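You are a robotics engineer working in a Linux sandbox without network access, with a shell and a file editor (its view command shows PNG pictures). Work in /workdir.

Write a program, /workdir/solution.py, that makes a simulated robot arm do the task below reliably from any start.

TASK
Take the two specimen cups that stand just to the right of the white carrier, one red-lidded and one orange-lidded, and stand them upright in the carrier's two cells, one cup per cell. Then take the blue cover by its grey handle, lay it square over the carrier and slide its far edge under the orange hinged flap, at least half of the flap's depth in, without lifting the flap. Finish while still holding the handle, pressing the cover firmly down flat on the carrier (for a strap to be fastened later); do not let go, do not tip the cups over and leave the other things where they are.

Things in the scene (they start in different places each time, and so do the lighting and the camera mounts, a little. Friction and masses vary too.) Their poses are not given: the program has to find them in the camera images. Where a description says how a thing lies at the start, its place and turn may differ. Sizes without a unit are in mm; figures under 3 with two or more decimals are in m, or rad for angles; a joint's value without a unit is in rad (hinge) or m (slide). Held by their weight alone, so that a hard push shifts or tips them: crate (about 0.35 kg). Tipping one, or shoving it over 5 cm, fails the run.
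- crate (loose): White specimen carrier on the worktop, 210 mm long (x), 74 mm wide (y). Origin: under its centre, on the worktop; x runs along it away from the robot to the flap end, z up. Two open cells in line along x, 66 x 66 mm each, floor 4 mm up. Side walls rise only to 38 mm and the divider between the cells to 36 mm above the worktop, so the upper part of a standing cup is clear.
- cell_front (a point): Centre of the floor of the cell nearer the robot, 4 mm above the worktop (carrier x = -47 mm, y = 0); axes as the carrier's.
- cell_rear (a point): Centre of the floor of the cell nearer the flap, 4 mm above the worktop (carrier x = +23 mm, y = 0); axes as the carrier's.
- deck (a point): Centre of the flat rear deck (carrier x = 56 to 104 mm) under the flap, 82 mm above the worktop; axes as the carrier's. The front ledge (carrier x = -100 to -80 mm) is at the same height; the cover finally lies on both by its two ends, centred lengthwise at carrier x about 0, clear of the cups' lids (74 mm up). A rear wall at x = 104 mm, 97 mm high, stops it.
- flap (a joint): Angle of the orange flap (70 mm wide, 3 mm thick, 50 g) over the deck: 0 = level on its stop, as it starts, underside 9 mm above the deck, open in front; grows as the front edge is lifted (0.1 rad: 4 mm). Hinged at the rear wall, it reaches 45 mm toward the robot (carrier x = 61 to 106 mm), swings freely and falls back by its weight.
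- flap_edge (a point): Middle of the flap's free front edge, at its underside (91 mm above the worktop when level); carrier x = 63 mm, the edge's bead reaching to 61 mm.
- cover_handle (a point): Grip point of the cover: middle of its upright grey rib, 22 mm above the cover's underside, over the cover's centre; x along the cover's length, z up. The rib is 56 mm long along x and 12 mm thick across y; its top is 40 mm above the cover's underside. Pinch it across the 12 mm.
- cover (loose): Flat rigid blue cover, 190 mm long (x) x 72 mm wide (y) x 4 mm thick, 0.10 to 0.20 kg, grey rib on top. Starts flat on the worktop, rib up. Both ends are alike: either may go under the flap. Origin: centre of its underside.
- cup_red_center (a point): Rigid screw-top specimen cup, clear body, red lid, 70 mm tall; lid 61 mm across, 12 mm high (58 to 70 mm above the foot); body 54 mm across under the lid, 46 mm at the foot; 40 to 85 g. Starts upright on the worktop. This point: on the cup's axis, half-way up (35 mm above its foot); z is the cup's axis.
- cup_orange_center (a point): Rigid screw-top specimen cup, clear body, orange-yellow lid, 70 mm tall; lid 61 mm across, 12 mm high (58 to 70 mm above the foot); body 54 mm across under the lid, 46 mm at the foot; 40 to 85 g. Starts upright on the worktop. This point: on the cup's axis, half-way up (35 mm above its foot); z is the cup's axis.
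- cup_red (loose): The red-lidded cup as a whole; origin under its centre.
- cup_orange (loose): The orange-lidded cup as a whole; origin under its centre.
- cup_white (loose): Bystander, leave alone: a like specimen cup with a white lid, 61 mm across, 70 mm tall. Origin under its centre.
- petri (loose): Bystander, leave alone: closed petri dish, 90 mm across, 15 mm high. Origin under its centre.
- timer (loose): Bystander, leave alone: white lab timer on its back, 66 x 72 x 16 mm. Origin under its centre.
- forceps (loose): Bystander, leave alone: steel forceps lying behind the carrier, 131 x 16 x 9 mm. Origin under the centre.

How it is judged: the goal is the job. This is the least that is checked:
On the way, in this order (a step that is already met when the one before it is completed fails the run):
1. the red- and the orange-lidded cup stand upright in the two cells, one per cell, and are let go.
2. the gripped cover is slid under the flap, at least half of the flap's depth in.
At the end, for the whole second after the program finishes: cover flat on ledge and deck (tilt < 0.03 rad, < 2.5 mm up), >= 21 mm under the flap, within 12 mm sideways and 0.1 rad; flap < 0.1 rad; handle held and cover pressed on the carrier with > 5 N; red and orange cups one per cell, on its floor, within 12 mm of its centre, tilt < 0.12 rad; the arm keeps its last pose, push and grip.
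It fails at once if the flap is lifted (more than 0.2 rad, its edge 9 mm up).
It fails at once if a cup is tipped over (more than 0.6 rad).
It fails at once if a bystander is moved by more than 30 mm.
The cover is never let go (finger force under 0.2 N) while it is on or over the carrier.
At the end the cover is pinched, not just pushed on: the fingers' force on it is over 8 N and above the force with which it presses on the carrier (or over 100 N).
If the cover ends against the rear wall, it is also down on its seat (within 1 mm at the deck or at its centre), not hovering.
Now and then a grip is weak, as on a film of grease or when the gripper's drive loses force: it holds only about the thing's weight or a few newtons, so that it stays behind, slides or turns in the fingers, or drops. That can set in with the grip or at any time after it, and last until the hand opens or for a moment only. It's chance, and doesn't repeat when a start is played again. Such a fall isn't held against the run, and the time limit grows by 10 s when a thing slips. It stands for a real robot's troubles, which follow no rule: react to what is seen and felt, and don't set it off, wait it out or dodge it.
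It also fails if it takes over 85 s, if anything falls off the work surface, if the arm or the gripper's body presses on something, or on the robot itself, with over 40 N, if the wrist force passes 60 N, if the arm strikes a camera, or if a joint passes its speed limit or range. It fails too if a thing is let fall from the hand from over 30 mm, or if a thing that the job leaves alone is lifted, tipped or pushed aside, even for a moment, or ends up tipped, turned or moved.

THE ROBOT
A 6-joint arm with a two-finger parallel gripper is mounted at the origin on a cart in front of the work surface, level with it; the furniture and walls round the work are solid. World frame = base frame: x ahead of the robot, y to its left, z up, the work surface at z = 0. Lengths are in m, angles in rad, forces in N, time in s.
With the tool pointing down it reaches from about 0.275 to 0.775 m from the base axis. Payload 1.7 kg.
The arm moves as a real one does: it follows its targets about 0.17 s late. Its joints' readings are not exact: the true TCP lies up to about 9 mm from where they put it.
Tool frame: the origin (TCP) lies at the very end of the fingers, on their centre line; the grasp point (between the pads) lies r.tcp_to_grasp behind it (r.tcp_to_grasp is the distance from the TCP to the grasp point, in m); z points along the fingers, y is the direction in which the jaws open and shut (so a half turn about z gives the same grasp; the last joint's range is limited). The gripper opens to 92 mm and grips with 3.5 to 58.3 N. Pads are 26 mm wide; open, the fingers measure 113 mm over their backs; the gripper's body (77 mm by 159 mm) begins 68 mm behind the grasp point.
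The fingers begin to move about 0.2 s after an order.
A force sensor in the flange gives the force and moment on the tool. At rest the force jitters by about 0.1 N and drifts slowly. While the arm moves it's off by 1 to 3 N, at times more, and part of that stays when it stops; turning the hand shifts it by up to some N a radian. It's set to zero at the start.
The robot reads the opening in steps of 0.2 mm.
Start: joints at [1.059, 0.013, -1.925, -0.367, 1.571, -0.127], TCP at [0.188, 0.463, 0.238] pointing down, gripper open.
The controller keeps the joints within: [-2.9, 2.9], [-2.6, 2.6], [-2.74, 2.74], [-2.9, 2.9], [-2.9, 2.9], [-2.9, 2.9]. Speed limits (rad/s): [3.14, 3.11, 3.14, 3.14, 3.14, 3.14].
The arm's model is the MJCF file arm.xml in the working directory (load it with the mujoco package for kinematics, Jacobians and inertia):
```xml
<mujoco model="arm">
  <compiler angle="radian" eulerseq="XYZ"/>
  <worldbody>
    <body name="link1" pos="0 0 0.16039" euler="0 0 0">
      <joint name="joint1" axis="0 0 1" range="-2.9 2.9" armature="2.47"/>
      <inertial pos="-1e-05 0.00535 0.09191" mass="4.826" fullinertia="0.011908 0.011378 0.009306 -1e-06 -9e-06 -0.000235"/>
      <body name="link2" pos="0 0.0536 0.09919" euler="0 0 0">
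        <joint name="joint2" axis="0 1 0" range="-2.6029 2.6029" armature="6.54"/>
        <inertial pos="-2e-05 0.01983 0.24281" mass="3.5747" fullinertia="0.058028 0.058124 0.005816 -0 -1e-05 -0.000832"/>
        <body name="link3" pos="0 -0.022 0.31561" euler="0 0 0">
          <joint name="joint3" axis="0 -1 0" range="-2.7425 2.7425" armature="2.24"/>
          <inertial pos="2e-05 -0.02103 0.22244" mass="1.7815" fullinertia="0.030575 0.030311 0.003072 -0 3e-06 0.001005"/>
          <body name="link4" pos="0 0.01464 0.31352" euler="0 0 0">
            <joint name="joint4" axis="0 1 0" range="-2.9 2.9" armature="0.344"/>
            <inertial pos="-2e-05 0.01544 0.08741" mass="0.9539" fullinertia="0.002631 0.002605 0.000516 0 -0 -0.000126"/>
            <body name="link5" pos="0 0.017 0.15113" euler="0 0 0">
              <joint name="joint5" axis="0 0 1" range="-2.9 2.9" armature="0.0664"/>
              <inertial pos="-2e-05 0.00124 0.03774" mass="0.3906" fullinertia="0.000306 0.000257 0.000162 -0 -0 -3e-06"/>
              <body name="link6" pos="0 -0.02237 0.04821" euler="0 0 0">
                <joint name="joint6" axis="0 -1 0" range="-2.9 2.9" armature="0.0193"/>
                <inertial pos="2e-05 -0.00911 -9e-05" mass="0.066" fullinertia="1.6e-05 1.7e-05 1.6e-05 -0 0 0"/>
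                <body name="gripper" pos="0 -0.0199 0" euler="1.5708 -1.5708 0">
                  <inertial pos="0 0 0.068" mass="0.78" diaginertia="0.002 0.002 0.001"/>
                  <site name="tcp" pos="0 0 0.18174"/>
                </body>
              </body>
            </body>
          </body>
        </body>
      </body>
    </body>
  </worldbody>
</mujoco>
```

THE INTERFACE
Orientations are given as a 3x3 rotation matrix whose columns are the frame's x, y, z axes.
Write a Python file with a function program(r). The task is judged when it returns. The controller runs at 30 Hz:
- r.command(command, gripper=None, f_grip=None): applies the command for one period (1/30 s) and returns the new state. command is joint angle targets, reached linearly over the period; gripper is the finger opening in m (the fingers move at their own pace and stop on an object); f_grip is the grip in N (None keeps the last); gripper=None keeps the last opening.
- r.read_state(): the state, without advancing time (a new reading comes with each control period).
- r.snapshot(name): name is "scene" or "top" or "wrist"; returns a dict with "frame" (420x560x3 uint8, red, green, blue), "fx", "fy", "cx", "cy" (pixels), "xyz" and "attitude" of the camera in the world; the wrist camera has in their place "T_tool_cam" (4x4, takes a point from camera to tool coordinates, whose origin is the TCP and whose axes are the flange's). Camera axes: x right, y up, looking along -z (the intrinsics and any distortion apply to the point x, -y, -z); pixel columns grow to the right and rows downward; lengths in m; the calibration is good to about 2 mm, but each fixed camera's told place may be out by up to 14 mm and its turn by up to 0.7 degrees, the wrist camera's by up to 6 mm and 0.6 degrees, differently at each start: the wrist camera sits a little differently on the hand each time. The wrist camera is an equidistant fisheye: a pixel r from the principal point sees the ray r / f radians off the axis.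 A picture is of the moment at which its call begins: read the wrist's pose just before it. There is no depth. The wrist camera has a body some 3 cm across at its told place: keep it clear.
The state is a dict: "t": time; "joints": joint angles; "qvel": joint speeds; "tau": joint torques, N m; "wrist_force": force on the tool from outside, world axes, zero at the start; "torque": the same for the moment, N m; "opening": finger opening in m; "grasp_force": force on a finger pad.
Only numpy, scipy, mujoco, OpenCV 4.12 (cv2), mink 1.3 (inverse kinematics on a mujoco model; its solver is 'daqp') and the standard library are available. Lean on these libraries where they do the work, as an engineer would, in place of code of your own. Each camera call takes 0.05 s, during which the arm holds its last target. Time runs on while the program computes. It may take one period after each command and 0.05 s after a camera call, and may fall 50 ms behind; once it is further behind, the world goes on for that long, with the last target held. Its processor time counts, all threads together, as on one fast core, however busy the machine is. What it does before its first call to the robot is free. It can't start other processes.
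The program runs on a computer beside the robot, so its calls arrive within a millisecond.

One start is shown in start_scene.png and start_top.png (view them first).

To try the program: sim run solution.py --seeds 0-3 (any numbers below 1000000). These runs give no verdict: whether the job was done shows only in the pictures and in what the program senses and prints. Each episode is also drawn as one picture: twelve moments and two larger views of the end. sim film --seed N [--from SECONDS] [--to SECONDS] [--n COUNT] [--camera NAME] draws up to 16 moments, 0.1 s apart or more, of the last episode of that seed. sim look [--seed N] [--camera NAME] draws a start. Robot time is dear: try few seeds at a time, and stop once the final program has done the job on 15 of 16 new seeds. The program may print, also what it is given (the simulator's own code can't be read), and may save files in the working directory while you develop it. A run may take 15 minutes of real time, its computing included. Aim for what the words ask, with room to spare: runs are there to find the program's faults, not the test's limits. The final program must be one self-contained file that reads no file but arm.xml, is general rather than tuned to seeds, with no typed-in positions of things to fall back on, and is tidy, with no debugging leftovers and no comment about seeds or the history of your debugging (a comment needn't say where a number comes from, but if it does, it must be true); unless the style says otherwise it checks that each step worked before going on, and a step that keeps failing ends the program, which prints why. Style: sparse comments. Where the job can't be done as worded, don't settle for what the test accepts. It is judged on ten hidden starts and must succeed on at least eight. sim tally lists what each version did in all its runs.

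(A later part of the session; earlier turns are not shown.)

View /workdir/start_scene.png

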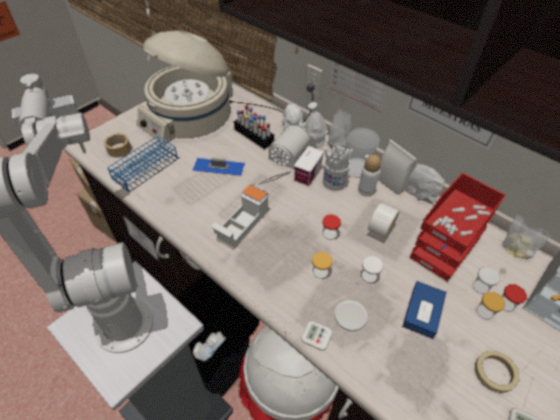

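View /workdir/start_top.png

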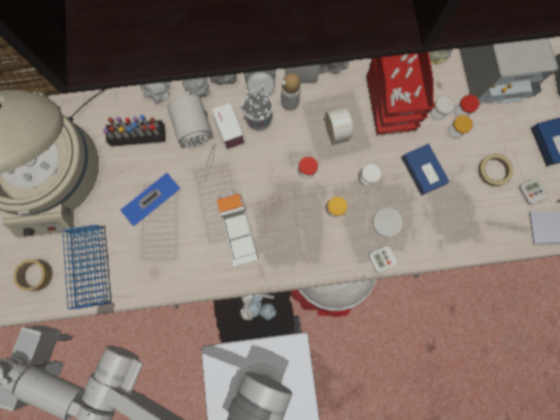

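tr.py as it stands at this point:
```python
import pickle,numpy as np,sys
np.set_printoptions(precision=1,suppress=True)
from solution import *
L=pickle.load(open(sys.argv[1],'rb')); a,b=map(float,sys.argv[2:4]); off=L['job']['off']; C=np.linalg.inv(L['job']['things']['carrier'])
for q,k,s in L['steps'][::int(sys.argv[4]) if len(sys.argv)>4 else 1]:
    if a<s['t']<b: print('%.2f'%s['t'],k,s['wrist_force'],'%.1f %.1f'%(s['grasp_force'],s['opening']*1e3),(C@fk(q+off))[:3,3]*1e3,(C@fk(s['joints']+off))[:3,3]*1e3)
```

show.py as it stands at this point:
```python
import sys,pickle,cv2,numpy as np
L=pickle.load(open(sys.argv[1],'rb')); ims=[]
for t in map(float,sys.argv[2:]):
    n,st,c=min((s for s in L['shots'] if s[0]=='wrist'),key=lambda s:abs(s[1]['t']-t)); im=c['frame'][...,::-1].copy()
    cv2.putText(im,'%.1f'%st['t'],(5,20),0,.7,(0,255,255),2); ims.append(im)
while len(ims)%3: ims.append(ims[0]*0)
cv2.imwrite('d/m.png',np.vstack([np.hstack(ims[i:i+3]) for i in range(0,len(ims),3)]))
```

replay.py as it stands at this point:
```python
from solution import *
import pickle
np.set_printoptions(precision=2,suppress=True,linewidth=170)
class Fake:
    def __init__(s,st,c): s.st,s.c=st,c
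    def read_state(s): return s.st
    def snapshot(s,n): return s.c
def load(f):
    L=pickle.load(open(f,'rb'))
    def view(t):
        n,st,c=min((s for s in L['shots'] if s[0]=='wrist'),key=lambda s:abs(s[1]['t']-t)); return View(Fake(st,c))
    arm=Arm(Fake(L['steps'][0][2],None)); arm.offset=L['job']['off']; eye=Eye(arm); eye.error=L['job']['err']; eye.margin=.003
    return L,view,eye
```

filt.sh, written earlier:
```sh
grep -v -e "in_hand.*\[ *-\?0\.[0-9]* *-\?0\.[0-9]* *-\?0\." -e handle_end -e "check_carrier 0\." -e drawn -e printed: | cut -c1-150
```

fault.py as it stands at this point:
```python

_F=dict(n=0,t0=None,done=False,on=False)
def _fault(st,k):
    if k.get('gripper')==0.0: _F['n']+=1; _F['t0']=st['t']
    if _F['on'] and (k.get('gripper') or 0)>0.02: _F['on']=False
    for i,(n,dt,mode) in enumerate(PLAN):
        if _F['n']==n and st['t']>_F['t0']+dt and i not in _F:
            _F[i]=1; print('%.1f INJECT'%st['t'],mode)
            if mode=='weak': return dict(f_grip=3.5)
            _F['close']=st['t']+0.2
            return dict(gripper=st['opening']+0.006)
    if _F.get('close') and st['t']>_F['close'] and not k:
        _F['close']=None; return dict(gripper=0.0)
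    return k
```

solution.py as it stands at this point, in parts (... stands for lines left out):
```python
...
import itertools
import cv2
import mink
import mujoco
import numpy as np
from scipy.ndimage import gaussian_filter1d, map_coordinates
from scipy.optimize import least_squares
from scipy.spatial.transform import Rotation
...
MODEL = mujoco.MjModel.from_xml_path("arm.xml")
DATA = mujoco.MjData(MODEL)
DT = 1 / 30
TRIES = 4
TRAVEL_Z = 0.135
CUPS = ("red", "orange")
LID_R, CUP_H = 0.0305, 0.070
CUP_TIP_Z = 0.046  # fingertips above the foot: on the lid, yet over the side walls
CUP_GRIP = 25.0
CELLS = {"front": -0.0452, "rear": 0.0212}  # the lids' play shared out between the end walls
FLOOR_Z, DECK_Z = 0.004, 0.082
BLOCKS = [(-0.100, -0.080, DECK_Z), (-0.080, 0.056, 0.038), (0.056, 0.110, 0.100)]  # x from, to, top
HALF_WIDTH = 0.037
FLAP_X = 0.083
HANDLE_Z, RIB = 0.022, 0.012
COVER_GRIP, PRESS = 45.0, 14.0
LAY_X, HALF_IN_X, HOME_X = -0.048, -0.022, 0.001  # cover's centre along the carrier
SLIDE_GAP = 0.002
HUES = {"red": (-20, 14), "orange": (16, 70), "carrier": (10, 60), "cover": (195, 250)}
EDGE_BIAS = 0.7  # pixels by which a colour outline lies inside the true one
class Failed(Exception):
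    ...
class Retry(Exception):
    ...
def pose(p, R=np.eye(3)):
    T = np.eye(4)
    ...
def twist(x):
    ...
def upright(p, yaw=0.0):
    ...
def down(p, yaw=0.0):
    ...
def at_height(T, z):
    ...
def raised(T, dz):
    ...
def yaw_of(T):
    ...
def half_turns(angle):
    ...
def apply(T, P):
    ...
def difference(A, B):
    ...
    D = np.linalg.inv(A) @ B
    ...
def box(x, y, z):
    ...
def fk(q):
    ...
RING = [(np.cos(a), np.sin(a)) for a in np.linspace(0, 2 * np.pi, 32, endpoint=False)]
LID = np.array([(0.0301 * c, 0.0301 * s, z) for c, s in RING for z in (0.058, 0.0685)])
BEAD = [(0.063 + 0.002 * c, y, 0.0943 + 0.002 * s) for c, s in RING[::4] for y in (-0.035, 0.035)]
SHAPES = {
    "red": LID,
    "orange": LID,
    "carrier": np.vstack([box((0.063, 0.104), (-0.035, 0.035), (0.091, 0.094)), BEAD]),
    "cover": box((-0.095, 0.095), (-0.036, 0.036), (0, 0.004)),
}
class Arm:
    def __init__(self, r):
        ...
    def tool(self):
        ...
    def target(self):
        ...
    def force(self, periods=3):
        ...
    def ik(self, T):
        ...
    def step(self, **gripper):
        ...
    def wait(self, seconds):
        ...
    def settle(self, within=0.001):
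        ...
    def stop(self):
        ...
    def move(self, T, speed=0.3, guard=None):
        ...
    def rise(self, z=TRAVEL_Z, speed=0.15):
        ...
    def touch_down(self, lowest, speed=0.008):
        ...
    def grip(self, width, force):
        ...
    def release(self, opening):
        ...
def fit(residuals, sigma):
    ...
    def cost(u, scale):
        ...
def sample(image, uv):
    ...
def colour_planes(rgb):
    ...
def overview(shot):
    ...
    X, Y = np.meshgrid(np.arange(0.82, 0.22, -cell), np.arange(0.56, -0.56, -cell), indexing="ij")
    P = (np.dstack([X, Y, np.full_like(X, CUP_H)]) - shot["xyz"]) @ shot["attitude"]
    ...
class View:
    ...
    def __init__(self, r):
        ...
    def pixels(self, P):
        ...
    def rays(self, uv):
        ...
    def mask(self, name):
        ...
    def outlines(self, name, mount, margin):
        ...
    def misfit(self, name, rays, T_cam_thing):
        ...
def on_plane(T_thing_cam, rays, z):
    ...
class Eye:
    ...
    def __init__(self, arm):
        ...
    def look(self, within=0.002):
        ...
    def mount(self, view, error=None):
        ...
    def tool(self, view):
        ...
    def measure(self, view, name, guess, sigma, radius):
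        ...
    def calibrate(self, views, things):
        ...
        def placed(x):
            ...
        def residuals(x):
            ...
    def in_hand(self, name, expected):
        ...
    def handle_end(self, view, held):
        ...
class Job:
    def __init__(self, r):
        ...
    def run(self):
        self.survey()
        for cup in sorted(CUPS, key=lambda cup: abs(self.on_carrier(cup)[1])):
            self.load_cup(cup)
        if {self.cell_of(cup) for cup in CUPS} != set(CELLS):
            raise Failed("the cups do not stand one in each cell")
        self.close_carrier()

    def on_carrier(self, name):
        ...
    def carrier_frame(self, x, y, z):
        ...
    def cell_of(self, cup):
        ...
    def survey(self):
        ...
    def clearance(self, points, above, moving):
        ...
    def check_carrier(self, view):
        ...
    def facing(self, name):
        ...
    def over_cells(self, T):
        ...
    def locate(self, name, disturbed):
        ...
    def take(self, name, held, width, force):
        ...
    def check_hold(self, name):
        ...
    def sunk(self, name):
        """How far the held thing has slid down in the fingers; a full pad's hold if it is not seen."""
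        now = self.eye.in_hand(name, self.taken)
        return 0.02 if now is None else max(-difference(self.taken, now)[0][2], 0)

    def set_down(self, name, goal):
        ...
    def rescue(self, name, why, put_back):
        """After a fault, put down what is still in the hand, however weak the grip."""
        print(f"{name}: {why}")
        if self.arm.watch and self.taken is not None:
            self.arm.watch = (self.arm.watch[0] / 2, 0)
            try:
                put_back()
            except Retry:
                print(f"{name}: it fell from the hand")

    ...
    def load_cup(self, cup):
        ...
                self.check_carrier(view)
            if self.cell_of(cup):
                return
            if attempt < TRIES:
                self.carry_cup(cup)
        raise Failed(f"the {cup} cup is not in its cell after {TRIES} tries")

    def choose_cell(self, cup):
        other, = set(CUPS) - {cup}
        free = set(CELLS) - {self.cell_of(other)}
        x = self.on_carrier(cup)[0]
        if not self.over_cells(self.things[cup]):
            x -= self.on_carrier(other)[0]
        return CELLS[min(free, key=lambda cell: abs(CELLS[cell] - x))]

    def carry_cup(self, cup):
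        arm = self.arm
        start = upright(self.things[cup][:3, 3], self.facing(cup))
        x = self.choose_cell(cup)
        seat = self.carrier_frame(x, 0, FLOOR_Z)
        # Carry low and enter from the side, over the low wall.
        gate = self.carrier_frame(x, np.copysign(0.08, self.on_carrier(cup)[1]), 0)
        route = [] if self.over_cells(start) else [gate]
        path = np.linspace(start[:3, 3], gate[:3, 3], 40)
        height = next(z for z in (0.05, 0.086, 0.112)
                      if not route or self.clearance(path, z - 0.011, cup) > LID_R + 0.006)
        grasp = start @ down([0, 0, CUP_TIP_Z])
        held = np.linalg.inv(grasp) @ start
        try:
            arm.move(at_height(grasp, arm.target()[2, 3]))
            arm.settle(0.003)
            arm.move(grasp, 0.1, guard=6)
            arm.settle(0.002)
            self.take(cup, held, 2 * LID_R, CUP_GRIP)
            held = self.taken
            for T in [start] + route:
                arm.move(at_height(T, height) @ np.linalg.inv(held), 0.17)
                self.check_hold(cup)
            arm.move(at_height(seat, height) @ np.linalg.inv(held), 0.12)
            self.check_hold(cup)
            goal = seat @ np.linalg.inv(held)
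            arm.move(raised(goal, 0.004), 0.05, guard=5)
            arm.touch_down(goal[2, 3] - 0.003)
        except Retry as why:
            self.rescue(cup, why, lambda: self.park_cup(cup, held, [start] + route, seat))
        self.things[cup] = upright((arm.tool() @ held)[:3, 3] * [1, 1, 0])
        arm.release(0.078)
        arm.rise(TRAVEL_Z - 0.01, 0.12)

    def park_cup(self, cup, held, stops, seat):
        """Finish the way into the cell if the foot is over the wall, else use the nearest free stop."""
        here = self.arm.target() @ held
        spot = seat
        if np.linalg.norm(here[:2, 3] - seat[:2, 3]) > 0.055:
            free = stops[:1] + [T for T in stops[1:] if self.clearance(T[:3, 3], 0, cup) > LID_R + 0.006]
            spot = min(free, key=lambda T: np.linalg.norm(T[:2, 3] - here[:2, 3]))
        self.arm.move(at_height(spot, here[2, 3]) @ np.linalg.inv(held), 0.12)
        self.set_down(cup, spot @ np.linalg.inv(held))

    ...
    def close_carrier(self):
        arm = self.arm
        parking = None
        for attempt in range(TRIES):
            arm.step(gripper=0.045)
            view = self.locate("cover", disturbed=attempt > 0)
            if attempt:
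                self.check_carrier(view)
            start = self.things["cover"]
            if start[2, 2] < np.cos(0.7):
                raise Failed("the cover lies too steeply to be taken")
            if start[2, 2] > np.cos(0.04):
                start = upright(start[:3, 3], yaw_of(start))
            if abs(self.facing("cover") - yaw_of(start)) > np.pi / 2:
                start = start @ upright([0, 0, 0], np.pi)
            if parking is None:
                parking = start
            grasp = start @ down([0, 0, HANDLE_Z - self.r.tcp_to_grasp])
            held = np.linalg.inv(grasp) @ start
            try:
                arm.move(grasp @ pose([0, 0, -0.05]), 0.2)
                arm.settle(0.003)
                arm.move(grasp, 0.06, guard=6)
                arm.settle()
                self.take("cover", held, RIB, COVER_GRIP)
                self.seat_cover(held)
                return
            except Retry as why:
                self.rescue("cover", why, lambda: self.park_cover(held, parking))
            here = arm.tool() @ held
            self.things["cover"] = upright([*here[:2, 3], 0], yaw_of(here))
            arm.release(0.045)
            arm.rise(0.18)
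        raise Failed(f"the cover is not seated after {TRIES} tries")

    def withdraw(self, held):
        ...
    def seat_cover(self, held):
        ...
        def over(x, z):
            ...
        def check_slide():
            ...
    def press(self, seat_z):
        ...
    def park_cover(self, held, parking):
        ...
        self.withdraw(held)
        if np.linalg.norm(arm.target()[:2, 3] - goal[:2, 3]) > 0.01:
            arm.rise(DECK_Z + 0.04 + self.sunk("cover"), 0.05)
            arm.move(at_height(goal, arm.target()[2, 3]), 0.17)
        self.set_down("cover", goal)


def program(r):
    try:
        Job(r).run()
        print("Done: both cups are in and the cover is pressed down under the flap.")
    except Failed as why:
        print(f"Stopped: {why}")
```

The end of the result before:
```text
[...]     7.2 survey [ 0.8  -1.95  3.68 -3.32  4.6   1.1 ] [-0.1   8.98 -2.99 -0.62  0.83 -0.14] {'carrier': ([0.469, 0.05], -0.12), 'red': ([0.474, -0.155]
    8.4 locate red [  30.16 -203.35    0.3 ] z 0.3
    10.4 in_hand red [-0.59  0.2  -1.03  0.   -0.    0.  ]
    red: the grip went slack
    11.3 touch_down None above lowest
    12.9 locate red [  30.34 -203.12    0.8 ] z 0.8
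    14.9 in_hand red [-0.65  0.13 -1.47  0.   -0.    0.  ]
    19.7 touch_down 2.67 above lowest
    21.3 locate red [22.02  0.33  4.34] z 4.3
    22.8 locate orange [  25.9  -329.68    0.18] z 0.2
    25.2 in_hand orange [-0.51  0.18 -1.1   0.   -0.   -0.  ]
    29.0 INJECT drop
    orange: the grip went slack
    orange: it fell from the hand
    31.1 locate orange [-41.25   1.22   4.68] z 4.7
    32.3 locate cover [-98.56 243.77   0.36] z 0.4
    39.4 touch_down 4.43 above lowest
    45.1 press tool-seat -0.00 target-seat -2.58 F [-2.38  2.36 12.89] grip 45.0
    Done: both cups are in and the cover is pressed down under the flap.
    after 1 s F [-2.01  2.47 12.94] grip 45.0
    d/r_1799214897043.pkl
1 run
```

```bash
cd /workdir; sim film --seed 12 --from 12.2 --to 13.4 --n 12 --camera wrist; python3 tr.py d/r_1799214819828.pkl 12.2 13.6 1; python3 show.py d/r_1799214819828.pkl 11.5 14 15 16 17 18
```

View /workdir/d/m.png

```text
picture: /workdir/pics/part_0_12.png
12.21 {} [-1.3  0.8 -0.9] 25.0 60.7 [ -56.8 -335.8   96.2] [ -57.2 -355.9   96.5]
12.24 {} [-0.8  0.9 -0.6] 25.0 60.7 [ -56.6 -330.    96.2] [ -57.2 -352.2   96.4]
12.28 {} [-0.9  1.7  0.2] 25.0 60.7 [ -56.3 -323.9   96.2] [ -57.1 -347.9   96.2]
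12.31 {} [ 0.3  1.5 -0.3] 25.0 60.7 [ -56.  -317.3   96.2] [ -57.  -343.3   96.1]
12.34 {} [-0.6  1.4 -1.1] 25.0 60.7 [ -55.7 -310.4   96.2] [ -56.8 -338.2   96.1]
12.38 {} [-0.6  0.8 -1.6] 25.0 60.7 [ -55.4 -303.2   96.2] [ -56.6 -332.7   96.1]
12.41 {} [-1.6  2.  -0.9] 25.0 60.7 [ -55.  -295.7   96.2] [ -56.3 -326.8   96.1]
12.44 {'gripper': 0.066742} [-0.5  1.1 -1.1] 25.0 60.7 [ -54.7 -287.9   96.2] [ -56.  -320.6   96.1]
12.47 {} [-0.4  2.  -1. ] 25.0 60.7 [ -54.3 -279.8   96.2] [ -55.7 -314.    96.2]
12.51 {} [-0.3  1.6  0.1] 25.0 60.7 [ -54.  -271.6   96.2] [ -55.3 -307.1   96.2]
12.54 {} [-0.1  2.3  0.4] 25.0 60.7 [ -53.6 -263.1   96.2] [ -55.  -299.9   96.2]
12.57 {} [-0.9  3.  -0. ] 25.0 60.7 [ -53.2 -254.5   96.2] [ -54.7 -292.4   96.2]
12.61 {} [-0.8  2.2 -0.1] 25.0 60.7 [ -52.8 -245.8   96.2] [ -54.3 -284.6   96.2]
12.64 {} [-0.6  1.6 -0.4] 0.0 63.2 [ -52.4 -237.    96.2] [ -53.9 -276.6   96.3]
12.68 {'gripper': 0.0} [-0.8  2.8 -0.4] 0.0 65.1 [ -52.  -228.2   96.2] [ -53.5 -268.4   96.3]
12.71 {} [-0.8  2.2 -0.8] 0.0 65.8 [ -53.5 -268.8   96.3] [ -53.1 -260.1   96.4]
12.74 {} [0.1 6.6 0.5] 0.0 66.3 [ -53.6 -270.    96.3] [ -52.9 -252.7   96.4]
12.78 {} [0.2 5.5 0.3] 0.0 66.5 [ -53.7 -271.9   96.3] [ -53.  -250.3   96.4]
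12.81 {} [-0.5  4.1 -0.3] 0.0 66.5 [ -53.8 -274.6   96.3] [ -53.1 -251.9   96.6]
12.84 {} [-0.7  2.9  0.3] 0.0 66.8 [ -54.  -277.9   96.3] [ -53.  -255.5   97.3]
12.88 {} [-0.3  2.9  1.3] 0.0 63.6 [ -54.2 -281.9   96.3] [ -52.7 -260.1   98. ]
12.91 {} [0.1 2.9 1.2] 0.0 57.6 [ -54.4 -286.4   96.3] [ -52.4 -264.9   98.6]
12.94 {} [-0.7  2.3  0.2] 0.0 50.3 [ -54.6 -291.4   96.3] [ -52.4 -269.6   98.9]
12.97 {} [0.3 2.4 0. ] 0.0 42.1 [ -54.9 -296.9   96.3] [ -52.6 -274.2   98.8]
13.01 {} [0.1 2.4 0.6] 0.0 33.4 [ -55.1 -302.7   96.3] [ -52.9 -278.8   98.4]
13.04 {} [0.5 2.2 0. ] 0.0 24.7 [ -55.4 -308.7   96.3] [ -53.4 -283.5   98. ]
13.07 {} [-0.3  2.2  0.1] 0.0 16.0 [ -55.7 -314.9   96.3] [ -53.8 -288.5   97.6]
13.11 {'gripper': 0.078} [-0.4  3.   0.8] 0.0 8.2 [ -53.8 -288.5   97.6] [ -54.3 -293.7   97.2]
13.14 {'gripper': 0.078} [-2.1  0.2 -0.6] 0.0 4.1 [ -53.8 -288.5   97.6] [ -54.5 -298.5   97. ]
13.18 {'gripper': 0.078} [-0.1  0.1  0.1] 0.0 1.9 [ -53.8 -288.5   97.6] [ -54.4 -300.2   97. ]
13.21 {'gripper': 0.078} [-0.3  0.5  0.8] 0.0 1.0 [ -53.8 -288.5   97.6] [ -54.2 -299.7   96.9]
13.24 {'gripper': 0.078} [-0.2  1.1  0.4] 0.0 0.5 [ -53.8 -288.5   97.6] [ -54.3 -298.1   96.5]
13.28 {'gripper': 0.078} [-0.2  2.2 -0.2] 0.0 0.5 [ -53.8 -288.5   97.6] [ -54.4 -296.1   96. ]
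13.31 {'gripper': 0.078} [-0.   2.2 -0.7] 0.0 3.4 [ -53.8 -288.5   97.6] [ -54.7 -294.2   95.6]
13.34 {'gripper': 0.078} [-0.4  2.5 -0.4] 0.0 9.4 [ -53.8 -288.5   97.6] [ -54.9 -292.5   95.4]
13.38 {'gripper': 0.078} [-0.4  2.  -0.3] 0.0 16.9 [ -53.8 -288.5   97.6] [ -55.  -291.3   95.4]
13.41 {'gripper': 0.078} [-0.1  2.7  0.2] 0.0 25.2 [ -53.8 -288.5   97.6] [ -54.9 -290.5   95.7]
13.44 {'gripper': 0.078} [-0.3  2.1  0.1] 0.0 33.6 [ -53.8 -288.5   97.6] [ -54.7 -290.    96. ]
13.47 {'gripper': 0.078} [-0.8  1.7 -0. ] 0.0 42.4 [ -53.8 -288.5   97.6] [ -54.5 -289.6   96.4]
13.51 {'gripper': 0.078} [-0.3  1.7  0.4] 0.0 51.3 [ -53.8 -288.5   97.6] [ -54.2 -289.4   96.8]
13.54 {'gripper': 0.078} [-1.1  1.5  0.1] 0.0 60.0 [ -53.8 -288.5   97.6] [ -54.1 -289.2   97. ]
13.57 {'gripper': 0.078} [-0.6  1.4  0.3] 0.0 68.5 [ -53.8 -288.5   97.6] [ -54.  -289.1   97.1]
```

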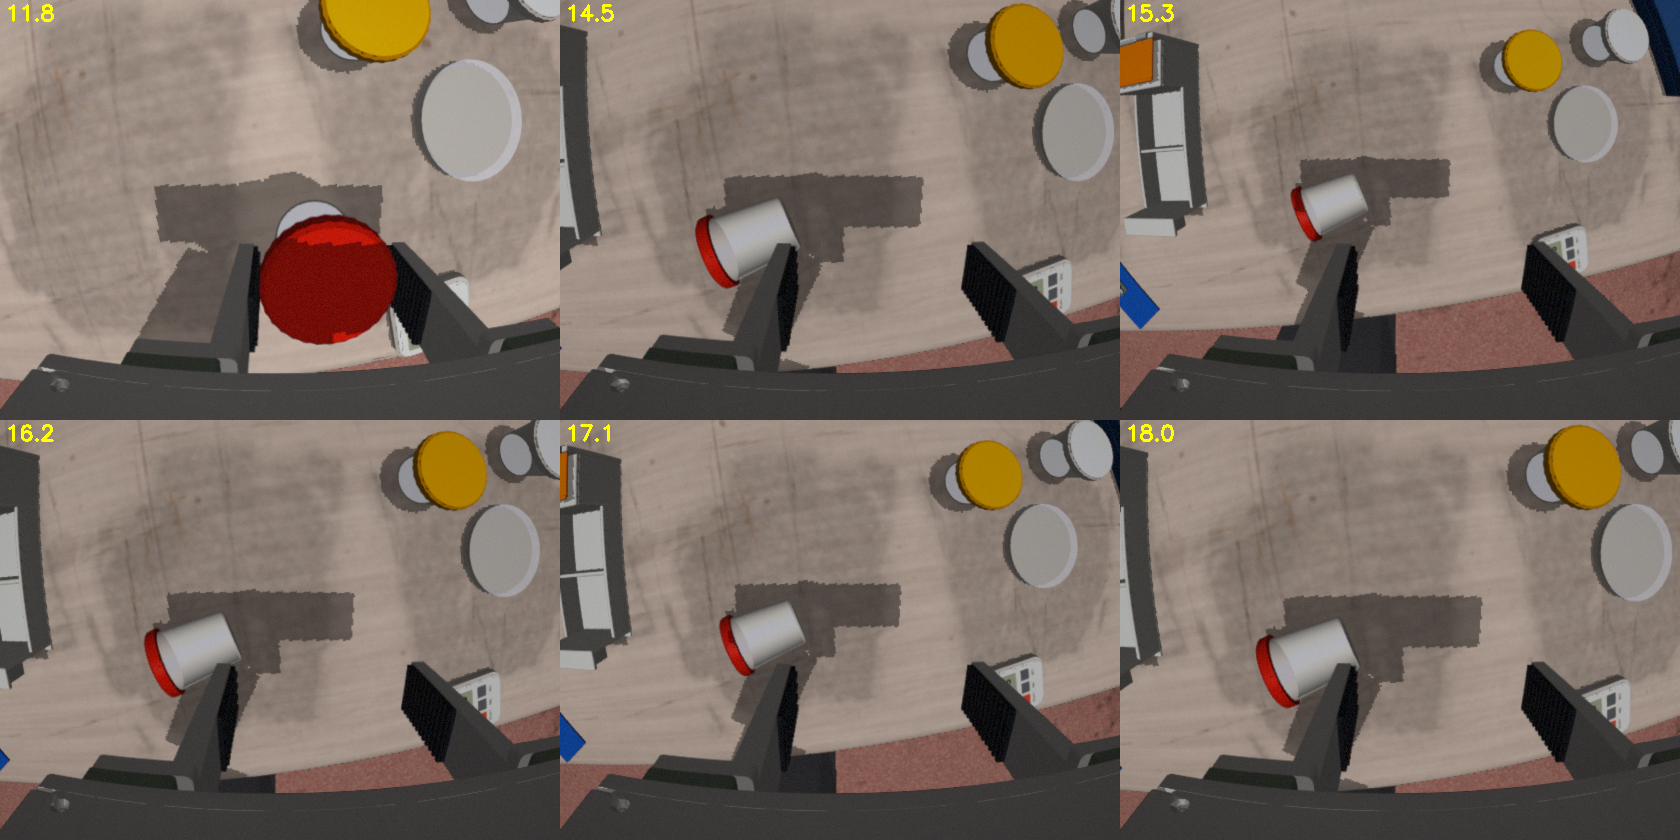

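```bash
cd /workdir; cat > drop.py <<'E'
import mujoco,numpy as np,itertools
from multiprocessing import Pool
A=np.linspace(0,2*np.pi,24,endpoint=False)
V=' '.join(f'{r*np.cos(a)} {r*np.sin(a)} {z}' for a in A for r,z in((.023,0),(.027,.058)))
def run(h,v,tip,ang,cap,mu,com):
    m=mujoco.MjModel.from_xml_string(f'''<mujoco><option timestep="0.001" cone="elliptic" impratio="10" integrator="implicitfast"/><default><geom solref="0.005 1"/></default><asset><mesh name="b" vertex="{V}"/></asset><worldbody><geom type="plane" size="1 1 1" friction="{mu}"/>
<body pos="0 0 {h}"><freejoint/><inertial pos="0 0 {com}" mass="0.06" diaginertia="3.5e-5 3.5e-5 2.2e-5"/><geom type="mesh" mesh="b" friction="{mu}"/><geom type="cylinder" size=".0305 .006" pos="0 0 .064" friction="{mu}"/></body>
<body pos="0 0 {h+tip+.024}" gravcomp="1"><joint type="slide" axis="{np.cos(ang)} {np.sin(ang)} 0" name="s"/><inertial pos="0 0 0" mass="5" diaginertia="1 1 1"/>
<body pos="0 .0335 0"><joint name="a" type="slide" axis="0 -1 0" damping="15" range="-.01 .027"/><geom type="box" size=".013 .003 .024" friction="0.08" priority="1" mass=".1"/></body>
<body pos="0 -.0335 0"><joint name="b" type="slide" axis="0 1 0" damping="15" range="-.01 .027"/><geom type="box" size=".013 .003 .024" friction="0.08" priority="1" mass=".1"/></body></body></worldbody>
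<equality><joint joint1="a" joint2="b" solref="0.003 1"/></equality><actuator><position joint="s" kp="50000" kv="0"/><motor joint="a"/><motor joint="b"/></actuator></mujoco>''')
    d=mujoco.MjData(m); ax=np.array([np.cos(ang),np.sin(ang),0]); d.qvel[:3]=v*ax; d.qvel[6]=v; x=0; mx=0
    for i in range(1600):
        t=i*.001; u=v*np.clip(1-(t-0.1-0.12)/0.06,0,1); x+=u*.001; d.ctrl[0]=x; d.qfrc_applied[6]=800*(u-d.qvel[6])
        d.ctrl[1:]=25 if t<.1 else cap*.6/.16 if t<.9 else -3
        mujoco.mj_step(m,d); mx=max(mx,np.arccos(min(1,d.xmat[1][8])))
    return mx>0.6
def cfg(c): return c,np.mean([run(*c,*o) for o in itertools.product((0.3,0.9,1.57),(0.3,0.6,0.9),(.4,.7,1.),(.03,.038))])
if __name__=='__main__':
    with Pool(4) as p:
        for c,r in p.map(cfg,list(itertools.product((.008,.022,.05,.086),(.08,.12,.17,.26),(.041,.046)))): print(c,round(r,2))
E
python3 drop.py | paste - -
```

```text
(0.008, 0.08, 0.041) 0.0	(0.008, 0.08, 0.046) 0.0
(0.008, 0.12, 0.041) 0.0	(0.008, 0.12, 0.046) 0.0
(0.008, 0.17, 0.041) 0.04	(0.008, 0.17, 0.046) 0.0
(0.008, 0.26, 0.041) 0.0	(0.008, 0.26, 0.046) 0.0
(0.022, 0.08, 0.041) 0.0	(0.022, 0.08, 0.046) 0.0
(0.022, 0.12, 0.041) 0.0	(0.022, 0.12, 0.046) 0.0
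(0.022, 0.17, 0.041) 0.0	(0.022, 0.17, 0.046) 0.0
(0.022, 0.26, 0.041) 0.0	(0.022, 0.26, 0.046) 0.0
(0.05, 0.08, 0.041) 0.0	(0.05, 0.08, 0.046) 0.0
(0.05, 0.12, 0.041) 0.0	(0.05, 0.12, 0.046) 0.0
(0.05, 0.17, 0.041) 0.0	(0.05, 0.17, 0.046) 0.0
(0.05, 0.26, 0.041) 0.0	(0.05, 0.26, 0.046) 0.09
(0.086, 0.08, 0.041) 0.15	(0.086, 0.08, 0.046) 0.48
(0.086, 0.12, 0.041) 0.33	(0.086, 0.12, 0.046) 0.37
(0.086, 0.17, 0.041) 0.17	(0.086, 0.17, 0.046) 0.31
(0.086, 0.26, 0.041) 0.43	(0.086, 0.26, 0.046) 0.61
```

```bash
cd /workdir; python3 - <<'E'
s=open('solution.py').read()
def rep(a,b):
    global s
    assert s.count(a)==1,a
    s=s.replace(a,b)
rep("""        for cup in sorted(CUPS, key=lambda cup: abs(self.on_carrier(cup)[1])):
""","""        for cup in sorted(CUPS, key=lambda cup: self.plan(cup)[:2]):
""")
rep("""CELLS = {""","""ENTRY_Z, GATE_Y = 0.05, 0.09  # a cup enters from the side, its foot just over the low wall
CARRY = [(0.024, 0.05), (ENTRY_Z, 0.037), (0.086, 0.037), (0.112, 0.0)]  # foot height, room needed
CELLS = {""")
a=s.index("    def choose_cell("); b=s.index("        grasp = start @ down([0, 0, CUP_TIP_Z])")
s=s[:a]+'''    def plan(self, cup):
        """Carrying height, length, stops and seat of the lowest way into a free cell.

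        A cup that slips from a low carry stays upright.
        """
        start = self.things[cup]
        ways = []
        for cell in sorted(set(CELLS) - {self.cell_of(other) for other in CUPS if other != cup}):
            seat = self.carrier_frame(CELLS[cell], 0, FLOOR_Z)
            height, stops = ENTRY_Z, []
            if not self.over_cells(start):
                gate = self.carrier_frame(CELLS[cell], np.copysign(GATE_Y, self.on_carrier(cup)[1]), 0)
                path = np.linspace(start[:3, 3], gate[:3, 3], 40)
                height = next(z for z, room in CARRY if self.clearance(path, z - 0.011, cup) >= room)
                stops = [gate]
            ways.append((height, np.linalg.norm(seat[:2, 3] - start[:2, 3]), stops, seat))
        return min(ways, key=lambda way: way[:2])

    def carry_cup(self, cup):
        arm = self.arm
        start = upright(self.things[cup][:3, 3], self.facing(cup))
        height, _, stops, seat = self.plan(cup)
        stops = [start] + stops
        entry = max(height, ENTRY_Z)
'''+s[b:]
rep("""            for T in [start] + route:
                arm.move(at_height(T, height) @ np.linalg.inv(held), 0.17)
                self.check_hold(cup)
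            arm.move(at_height(seat, height) @ np.linalg.inv(held), 0.12)
            self.check_hold(cup)
""","""            way = [at_height(T, height) for T in stops]
            if entry > height:
                way.append(at_height(stops[-1], entry))
            for T in way + [at_height(seat, entry)]:
                arm.move(T @ np.linalg.inv(held), 0.15)
                self.check_hold(cup)
""")
rep("[start] + route, seat","stops, seat")
rep('''        """After a fault, put down what is still in the hand, however weak the grip."""
        print(f"{name}: {why}")
        if self.arm.watch and self.taken is not None:
            self.arm.watch = (self.arm.watch[0] / 2, 0)
            try:
                put_back()
            except Retry:
                print(f"{name}: it fell from the hand")
''','''        """Put down what is still in the hand, however weak the grip; returns whether that worked."""
        print(f"{name}: {why}")
        if not self.arm.watch or self.taken is None:
            return False
        self.arm.watch = (self.arm.watch[0] / 2, 0)
        try:
            put_back()
        except Retry:
            print(f"{name}: it fell from the hand")
            return False
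        return True
''')
rep("""        parking = None
""","""        parking, lost = None, False
""")
rep("""self.locate("cover", disturbed=attempt > 0)""","""self.locate("cover", disturbed=lost)""")
rep("""                self.rescue("cover", why""","""                lost = not self.rescue("cover", why""")
rep("arm.rise(0.18)","arm.rise(0.18 if lost else TRAVEL_Z)")
rep("""        """+'''"""How far the held thing has slid down in the fingers; a full pad's hold if it is not seen."""''',
    """        """+'''"""How far the held thing has slid down in the fingers; taken to be far if it is not seen."""''')
open('solution.py','w').write(s)
s=open('devtail.py').read()
s=s.replace("def program(r):","_wrap(Job,'carry_cup',lambda s,o,c:'end')\n_pl=Job.carry_cup\ndef _cc(s,c): print('plan',c,s.plan(c)[:2]); _pl(s,c)\nJob.carry_cup=_cc\ndef program(r):").replace("_wrap(Job,'carry_cup',lambda s,o,c:'end')\n","")
open('devtail.py','w').write(s)
s=open('fault.py').read()
s=s.replace("if k.get('gripper')==0.0: _F['n']+=1; _F['t0']=st['t']","if k.get('f_grip')==45: _F['n']+=1; _F['t0']=st['t']")
open('fault.py','w').write(s)
E
mk(){ (cat solution.py devtail.py; echo "PLAN=$2"; cat fault.py) > $1; }
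mk fa.py "[(1,2.2,'drop')]"; mk fb.py "[(1,3.6,'drop')]"; mk fc.py "[(1,9.0,'drop')]"
(sim run fa.py --seeds 7 | sh filt.sh; sim run fb.py --seeds 14 | sh filt.sh;  sim run fc.py --seeds 15 | sh filt.sh)
```

```text
seed 7: ran (55.63 s, 0.23 s of it while the program computed)
  peaks (forces smoothed over 0.04 s; joint_speed as a share of its limit): {'wrist_N': 13.09, 'joint_speed': 0.68}
    7.4 survey [-0.51  2.46  0.97  7.84  1.71 -2.4 ] [-0.03  9.66 -2.38  0.06  2.21  1.54] {'orange': ([0.586, -0.17], 0.01), 'carrier': ([0.492, -0.0
    8.5 locate red [   6.63 -125.22    0.33] z 0.3
    plan red (0.024, np.float64(0.1260682070981691))
    15.2 touch_down 3.02 above lowest
    16.7 locate red [21.87  0.03  4.26] z 4.3
    17.8 locate orange [ 110.18 -112.68    0.5 ] z 0.5
    plan orange (0.024, np.float64(0.19193597010307822))
    orange: the grip went slack
    20.7 touch_down None above lowest
    22.2 locate orange [ 110.44 -112.53    0.97] z 1.0
    22.2 check_carrier 1.01
    plan orange (0.024, np.float64(0.1920623018417265))
    24.2 in_hand orange [-0.46  0.23 -1.31  0.   -0.    0.  ]
    29.7 touch_down 3.15 above lowest
    31.3 locate orange [-44.51   0.13   5.15] z 5.1
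    32.5 locate cover [-24.67 228.72   0.61] z 0.6
    34.9 in_hand cover [-0.2   0.15 -1.15 -0.79  2.92  1.77]
    36.6 INJECT drop
    cover: the grip went slack
    cover: it fell from the hand
    39.7 locate cover [-37.72 128.27   1.31] z 1.3
    42.1 in_hand cover [-0.23  0.16 -1.74 -0.8   1.67  1.59]
    46.2 touch_down 5.4 above lowest
    52.4 press tool-seat -0.00 target-seat -2.56 F [-5.03 -2.5  12.99] grip 45.0
    Done: both cups are in and the cover is pressed down under the flap.
    after 1 s F [-4.58 -2.38 12.17] grip 45.0
    d/r_1799215085562.pkl
1 run
seed 14: ran (68.32 s, 0.1 s of it while the program computed)
  peaks (forces smoothed over 0.04 s; joint_speed as a share of its limit): {'wrist_N': 12.96, 'joint_speed': 0.68}
    7.6 survey [ 2.7  -0.73  0.84  0.62 -0.47 -1.61] [-0.05  8.01 -4.36 -0.32 -1.15  0.66] {'carrier': ([0.595, -0.09], 0.18), 'orange': ([0.581, -0.2
    8.9 locate red [-148.3  -142.54    0.2 ] z 0.2
    plan red (0.024, np.float64(0.17591729509796517))
    red: the grip went slack
    12.0 touch_down None above lowest
    13.6 locate red [-148.18 -142.52    0.16] z 0.2
    13.6 check_carrier None
    plan red (0.024, np.float64(0.17583109551348253))
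    20.6 touch_down 3.01 above lowest
    22.2 locate red [-44.48   0.15   4.87] z 4.9
    23.4 locate orange [ -48.01 -197.2     0.69] z 0.7
    plan orange (0.024, np.float64(0.20899211308597077))
    25.3 in_hand orange [-0.32 -0.07 -1.17 -0.   -0.   -0.  ]
    30.4 touch_down 3.3 above lowest
    31.9 locate orange [21.97  0.08  5.2 ] z 5.2
    33.5 locate cover [-38.23 373.53   0.7 ] z 0.7
    39.0 INJECT drop
    cover: the grip went slack
    39.4 in_hand cover [ -0.06  -2.11 -29.92   0.87  67.62   8.48]
    cover: it fell from the hand
    42.0 locate cover [-46.62  -0.07  82.15] z 82.2
    44.3 in_hand cover [ 0.01 -0.07 -2.43  0.1  -3.11 -1.  ]
    45.0 in_hand cover [-2.83  0.03 -0.01 -0.02 -0.74  0.34]
    cover: it moved in the fingers
    45.0 in_hand cover [-3.2   0.03 -0.03 -0.02 -2.33  0.13]
    47.8 in_hand cover [-2.21  0.05  0.12 -0.84 -6.39 -0.93]
    49.7 touch_down 6.22 above lowest
    51.4 locate cover [-38.56 371.51   0.43] z 0.4
    51.4 check_carrier None
    59.1 touch_down 4.4 above lowest
    65.1 press tool-seat 0.02 target-seat -2.97 F [-4.71  0.98 11.68] grip 45.0
    Done: both cups are in and the cover is pressed down under the flap.
    after 1 s F [-4.91  1.02 12.22] grip 45.0
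    d/r_1799215197134.pkl
1 run
seed 15: ran (67.85 s, 0.23 s of it while the program computed)
  peaks (forces smoothed over 0.04 s; joint_speed as a share of its limit): {'wrist_N': 13.61, 'joint_speed': 0.68}
    7.3 survey [-1.7   5.17  3.12 10.8  -4.81  1.64] [ 0.04 10.96 -1.72 -2.12  3.34 -0.67] {'orange': ([0.665, -0.126], 0.02), 'carrier': ([0.569, -0.
    8.4 locate orange [120.62 -97.69  -0.81] z -0.8
    plan orange (0.024, np.float64(0.1393828470035129))
    orange: the grip went slack
    orange: it fell from the hand
    12.9 locate orange [117.45 -97.4   -2.13] z -2.1
    12.9 check_carrier None
    plan orange (0.024, np.float64(0.1369307098905073))
    15.0 in_hand orange [ 0.2   0.22  1.12  0.    0.   -0.  ]
    20.1 touch_down 2.66 above lowest
    21.7 locate orange [21.27  0.31  2.89] z 2.9
    22.8 locate red [-102.01 -138.07   -0.7 ] z -0.7
    plan red (0.024, np.float64(0.14930063913587482))
    29.8 touch_down 2.86 above lowest
    31.3 locate red [-45.28   0.24   2.92] z 2.9
    32.5 locate cover [-57.53 219.51   0.54] z 0.5
    34.8 in_hand cover [-0.22  0.15 -1.14 -0.03  1.28  0.16]
    39.3 touch_down 4.74 above lowest
    43.4 INJECT drop
    cover: the grip went slack
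    49.8 touch_down 3.53 above lowest
    51.4 locate cover [-57.07 220.7    0.61] z 0.6
    51.4 check_carrier None
    53.9 in_hand cover [-0.31  0.16 -1.28  0.25  0.36 -0.1 ]
    58.4 touch_down 4.8 above lowest
    64.7 press tool-seat -0.01 target-seat -3.03 F [-2.27 -1.5  14.1 ] grip 45.0
    Done: both cups are in and the cover is pressed down under the flap.
    after 1 s F [-2.5  -1.45 13.79] grip 45.0
    d/r_1799215326949.pkl
1 run
```

```bash
cd /workdir; python3 show.py d/r_1799215197134.pkl 39.4 41 42 44.3 45 47.8;  python3 tr.py d/r_1799215326949.pkl 10.2 11.8 2; python3 tr.py d/r_1799215197134.pkl 10.6 11.3 2
```

View /workdir/d/m.png

```text
10.22 {} [ 0.2 -2.5  1.6] 0.0 65.6 [120.6 -97.7  45.2] [121.  -97.7  46. ]
10.28 {} [-0.3 -2.4  3.5] 25.0 60.7 [120.6 -97.7  45.2] [121.  -97.8  46. ]
10.35 {} [-0.4 -2.5  4. ] 25.0 60.7 [120.6 -97.7  45.2] [121.  -97.8  46. ]
10.47 {} [-0.5 -2.6  4.7] 25.0 60.7 [120.7 -97.7  48.2] [121.1 -97.8  46. ]
10.53 {} [-0.8 -2.3  4.9] 25.0 60.7 [120.7 -97.8  55.7] [121.1 -97.8  46. ]
10.60 {} [ 0.8 -2.9  0.8] 25.0 60.7 [120.9 -97.9  64.3] [120.2 -97.7  46. ]
10.67 {} [ 0.5 -2.8 -1.3] 25.0 60.7 [120.9 -97.9  69.9] [118.4 -97.6  48.6]
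10.73 {} [ 0.4 -2.5 -0.1] 25.0 60.7 [121.  -97.9  70.6] [118.2 -97.6  55.5]
10.80 {} [-0.2 -2.4  0.5] 25.0 60.7 [121.  -97.9  70.6] [119.4 -97.7  63.4]
10.87 {} [ 0.6 -3.4  0.5] 25.0 60.7 [121.  -97.9  70.6] [120.7 -97.8  68.8]
10.93 {} [ 0.1 -3.   0.6] 25.0 60.7 [121.  -97.9  70.6] [121.1 -97.8  70.4]
11.05 {} [-0.3 -3.2  0.5] 3.9 61.2 [120.3 -97.9  70.6] [120.6 -98.   70.1]
11.12 {} [-0.3 -3.1  0.7] 2.8 60.7 [120.7 -98.   70.1] [120.6 -98.1  70. ]
11.18 {} [-0.3 -3.4  1. ] 0.0 26.1 [120.8 -98.   70.1] [120.6 -98.1  70.1]
11.25 {'gripper': 0.078} [-0.3 -3.2  0.9] 0.0 6.5 [120.6 -98.1  70. ] [120.6 -98.1  70.1]
11.32 {'gripper': 0.078} [-0.1 -3.4  1. ] 0.0 1.7 [120.6 -98.1  70. ] [120.6 -98.1  70. ]
11.38 {'gripper': 0.078} [-0.1 -3.6  0.8] 0.0 0.5 [120.6 -98.1  70. ] [120.6 -98.1  70.1]
11.45 {'gripper': 0.078} [-0.3 -3.4  0.9] 0.0 3.4 [120.6 -98.1  70. ] [120.6 -98.1  70.1]
11.52 {'gripper': 0.078} [-0.2 -3.3  0.8] 0.0 16.9 [120.6 -98.1  70. ] [120.6 -98.1  70.1]
11.58 {'gripper': 0.078} [ 0.  -3.7  0.9] 0.0 33.6 [120.6 -98.1  70. ] [120.6 -98.1  70.1]
11.65 {'gripper': 0.078} [-0.3 -3.3  0.9] 0.0 51.3 [120.6 -98.1  70. ] [120.6 -98.1  70.1]
11.72 {'gripper': 0.078} [-0.2 -3.7  0.9] 0.0 68.5 [120.6 -98.1  70. ] [120.6 -98.1  70.1]
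11.78 {'gripper': 0.078} [ 0.1 -3.4  1. ] 0.0 75.7 [120.6 -98.1  70. ] [120.6 -98.1  70.1]
10.62 {'gripper': 0.0, 'f_grip': 25.0} [-0.4  0.4  0. ] 0.0 82.0 [-148.3 -142.5   46.2] [-148.1 -142.9   47. ]
10.68 {} [-0.7  0.8  0.1] 0.0 82.0 [-148.3 -142.5   46.2] [-148.  -143.    47.2]
10.75 {} [-0.6  0.9 -0.1] 0.0 82.0 [-148.3 -142.5   46.2] [-148.  -143.    47.2]
10.82 {} [-0.6  0.8 -0.3] 0.0 78.9 [-148.3 -142.5   46.2] [-148.1 -142.9   47. ]
10.88 {} [-0.4  1.3  0.1] 0.0 65.6 [-148.3 -142.5   46.2] [-148.2 -142.8   46.7]
10.95 {} [-0.6  1.2  1.3] 25.0 60.7 [-148.3 -142.5   46.2] [-148.1 -142.7   46.6]
11.02 {} [-0.5  0.9  1.5] 25.0 60.7 [-148.3 -142.5   46.2] [-148.1 -142.7   46.6]
11.13 {} [-0.6  1.1  1.2] 19.4 61.0 [-148.3 -142.5   49. ] [-148.  -142.7   46.6]
11.20 {} [-0.4  0.7  1. ] 17.1 61.0 [-148.  -142.7   46.6] [-148.1 -142.7   46.6]
11.27 {} [0.3 0.8 1.3] 17.0 61.0 [-148.1 -142.6   46.6] [-148.2 -142.5   46.5]
```

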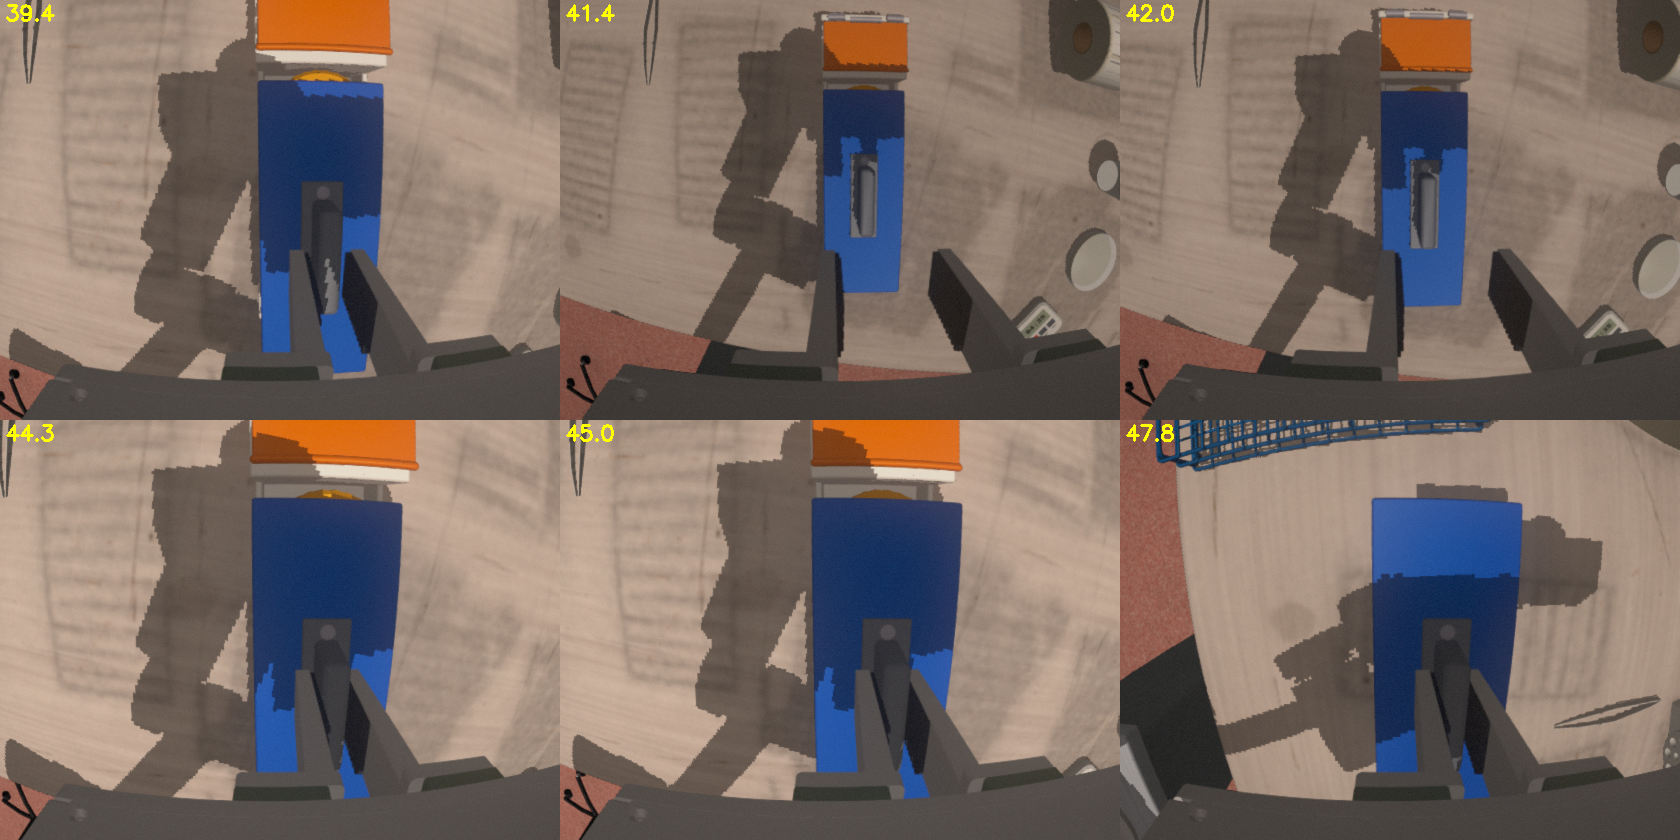

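```bash
cd /workdir; python3 - <<'E'
from replay import *
import solution
L,view,eye=load('d/r_1799215197134.pkl')
ims=[]
for t in (44.3,45.0,47.8):
    v=view(t); eye.look=lambda:v; e=np.linalg.inv(down([0,0,.0105])); o=eye.in_hand('cover',e); print(t,np.r_[difference(e,o)]*1e3)
    im=cv2.resize((v.rgb[...,::-1]*255).astype('u1'),None,fx=2,fy=2)
    for rays in v.outlines('cover',eye.mount(v),.003):
        m=v.misfit('cover',rays,np.linalg.inv(eye.mount(v))@o)
        for p,k in zip(v.pixels(rays),m): cv2.circle(im,tuple((p*2).astype(int)),2,(0,255,0) if abs(k)<1.5 else (0,0,255),-1)
    ims.append(im[100:760,440:880])
cv2.imwrite('d/m.png',np.hstack(ims))
E
```

View /workdir/d/m.png

```text
44.3 [-2.79 -0.05 -2.38  0.1   1.97 -1.01]
45.0 [-2.81 -0.04 -2.4   0.08 -0.4  -0.47]
47.8 [-2.2  -0.02 -2.21 -0.75 -7.88 -1.87]
```

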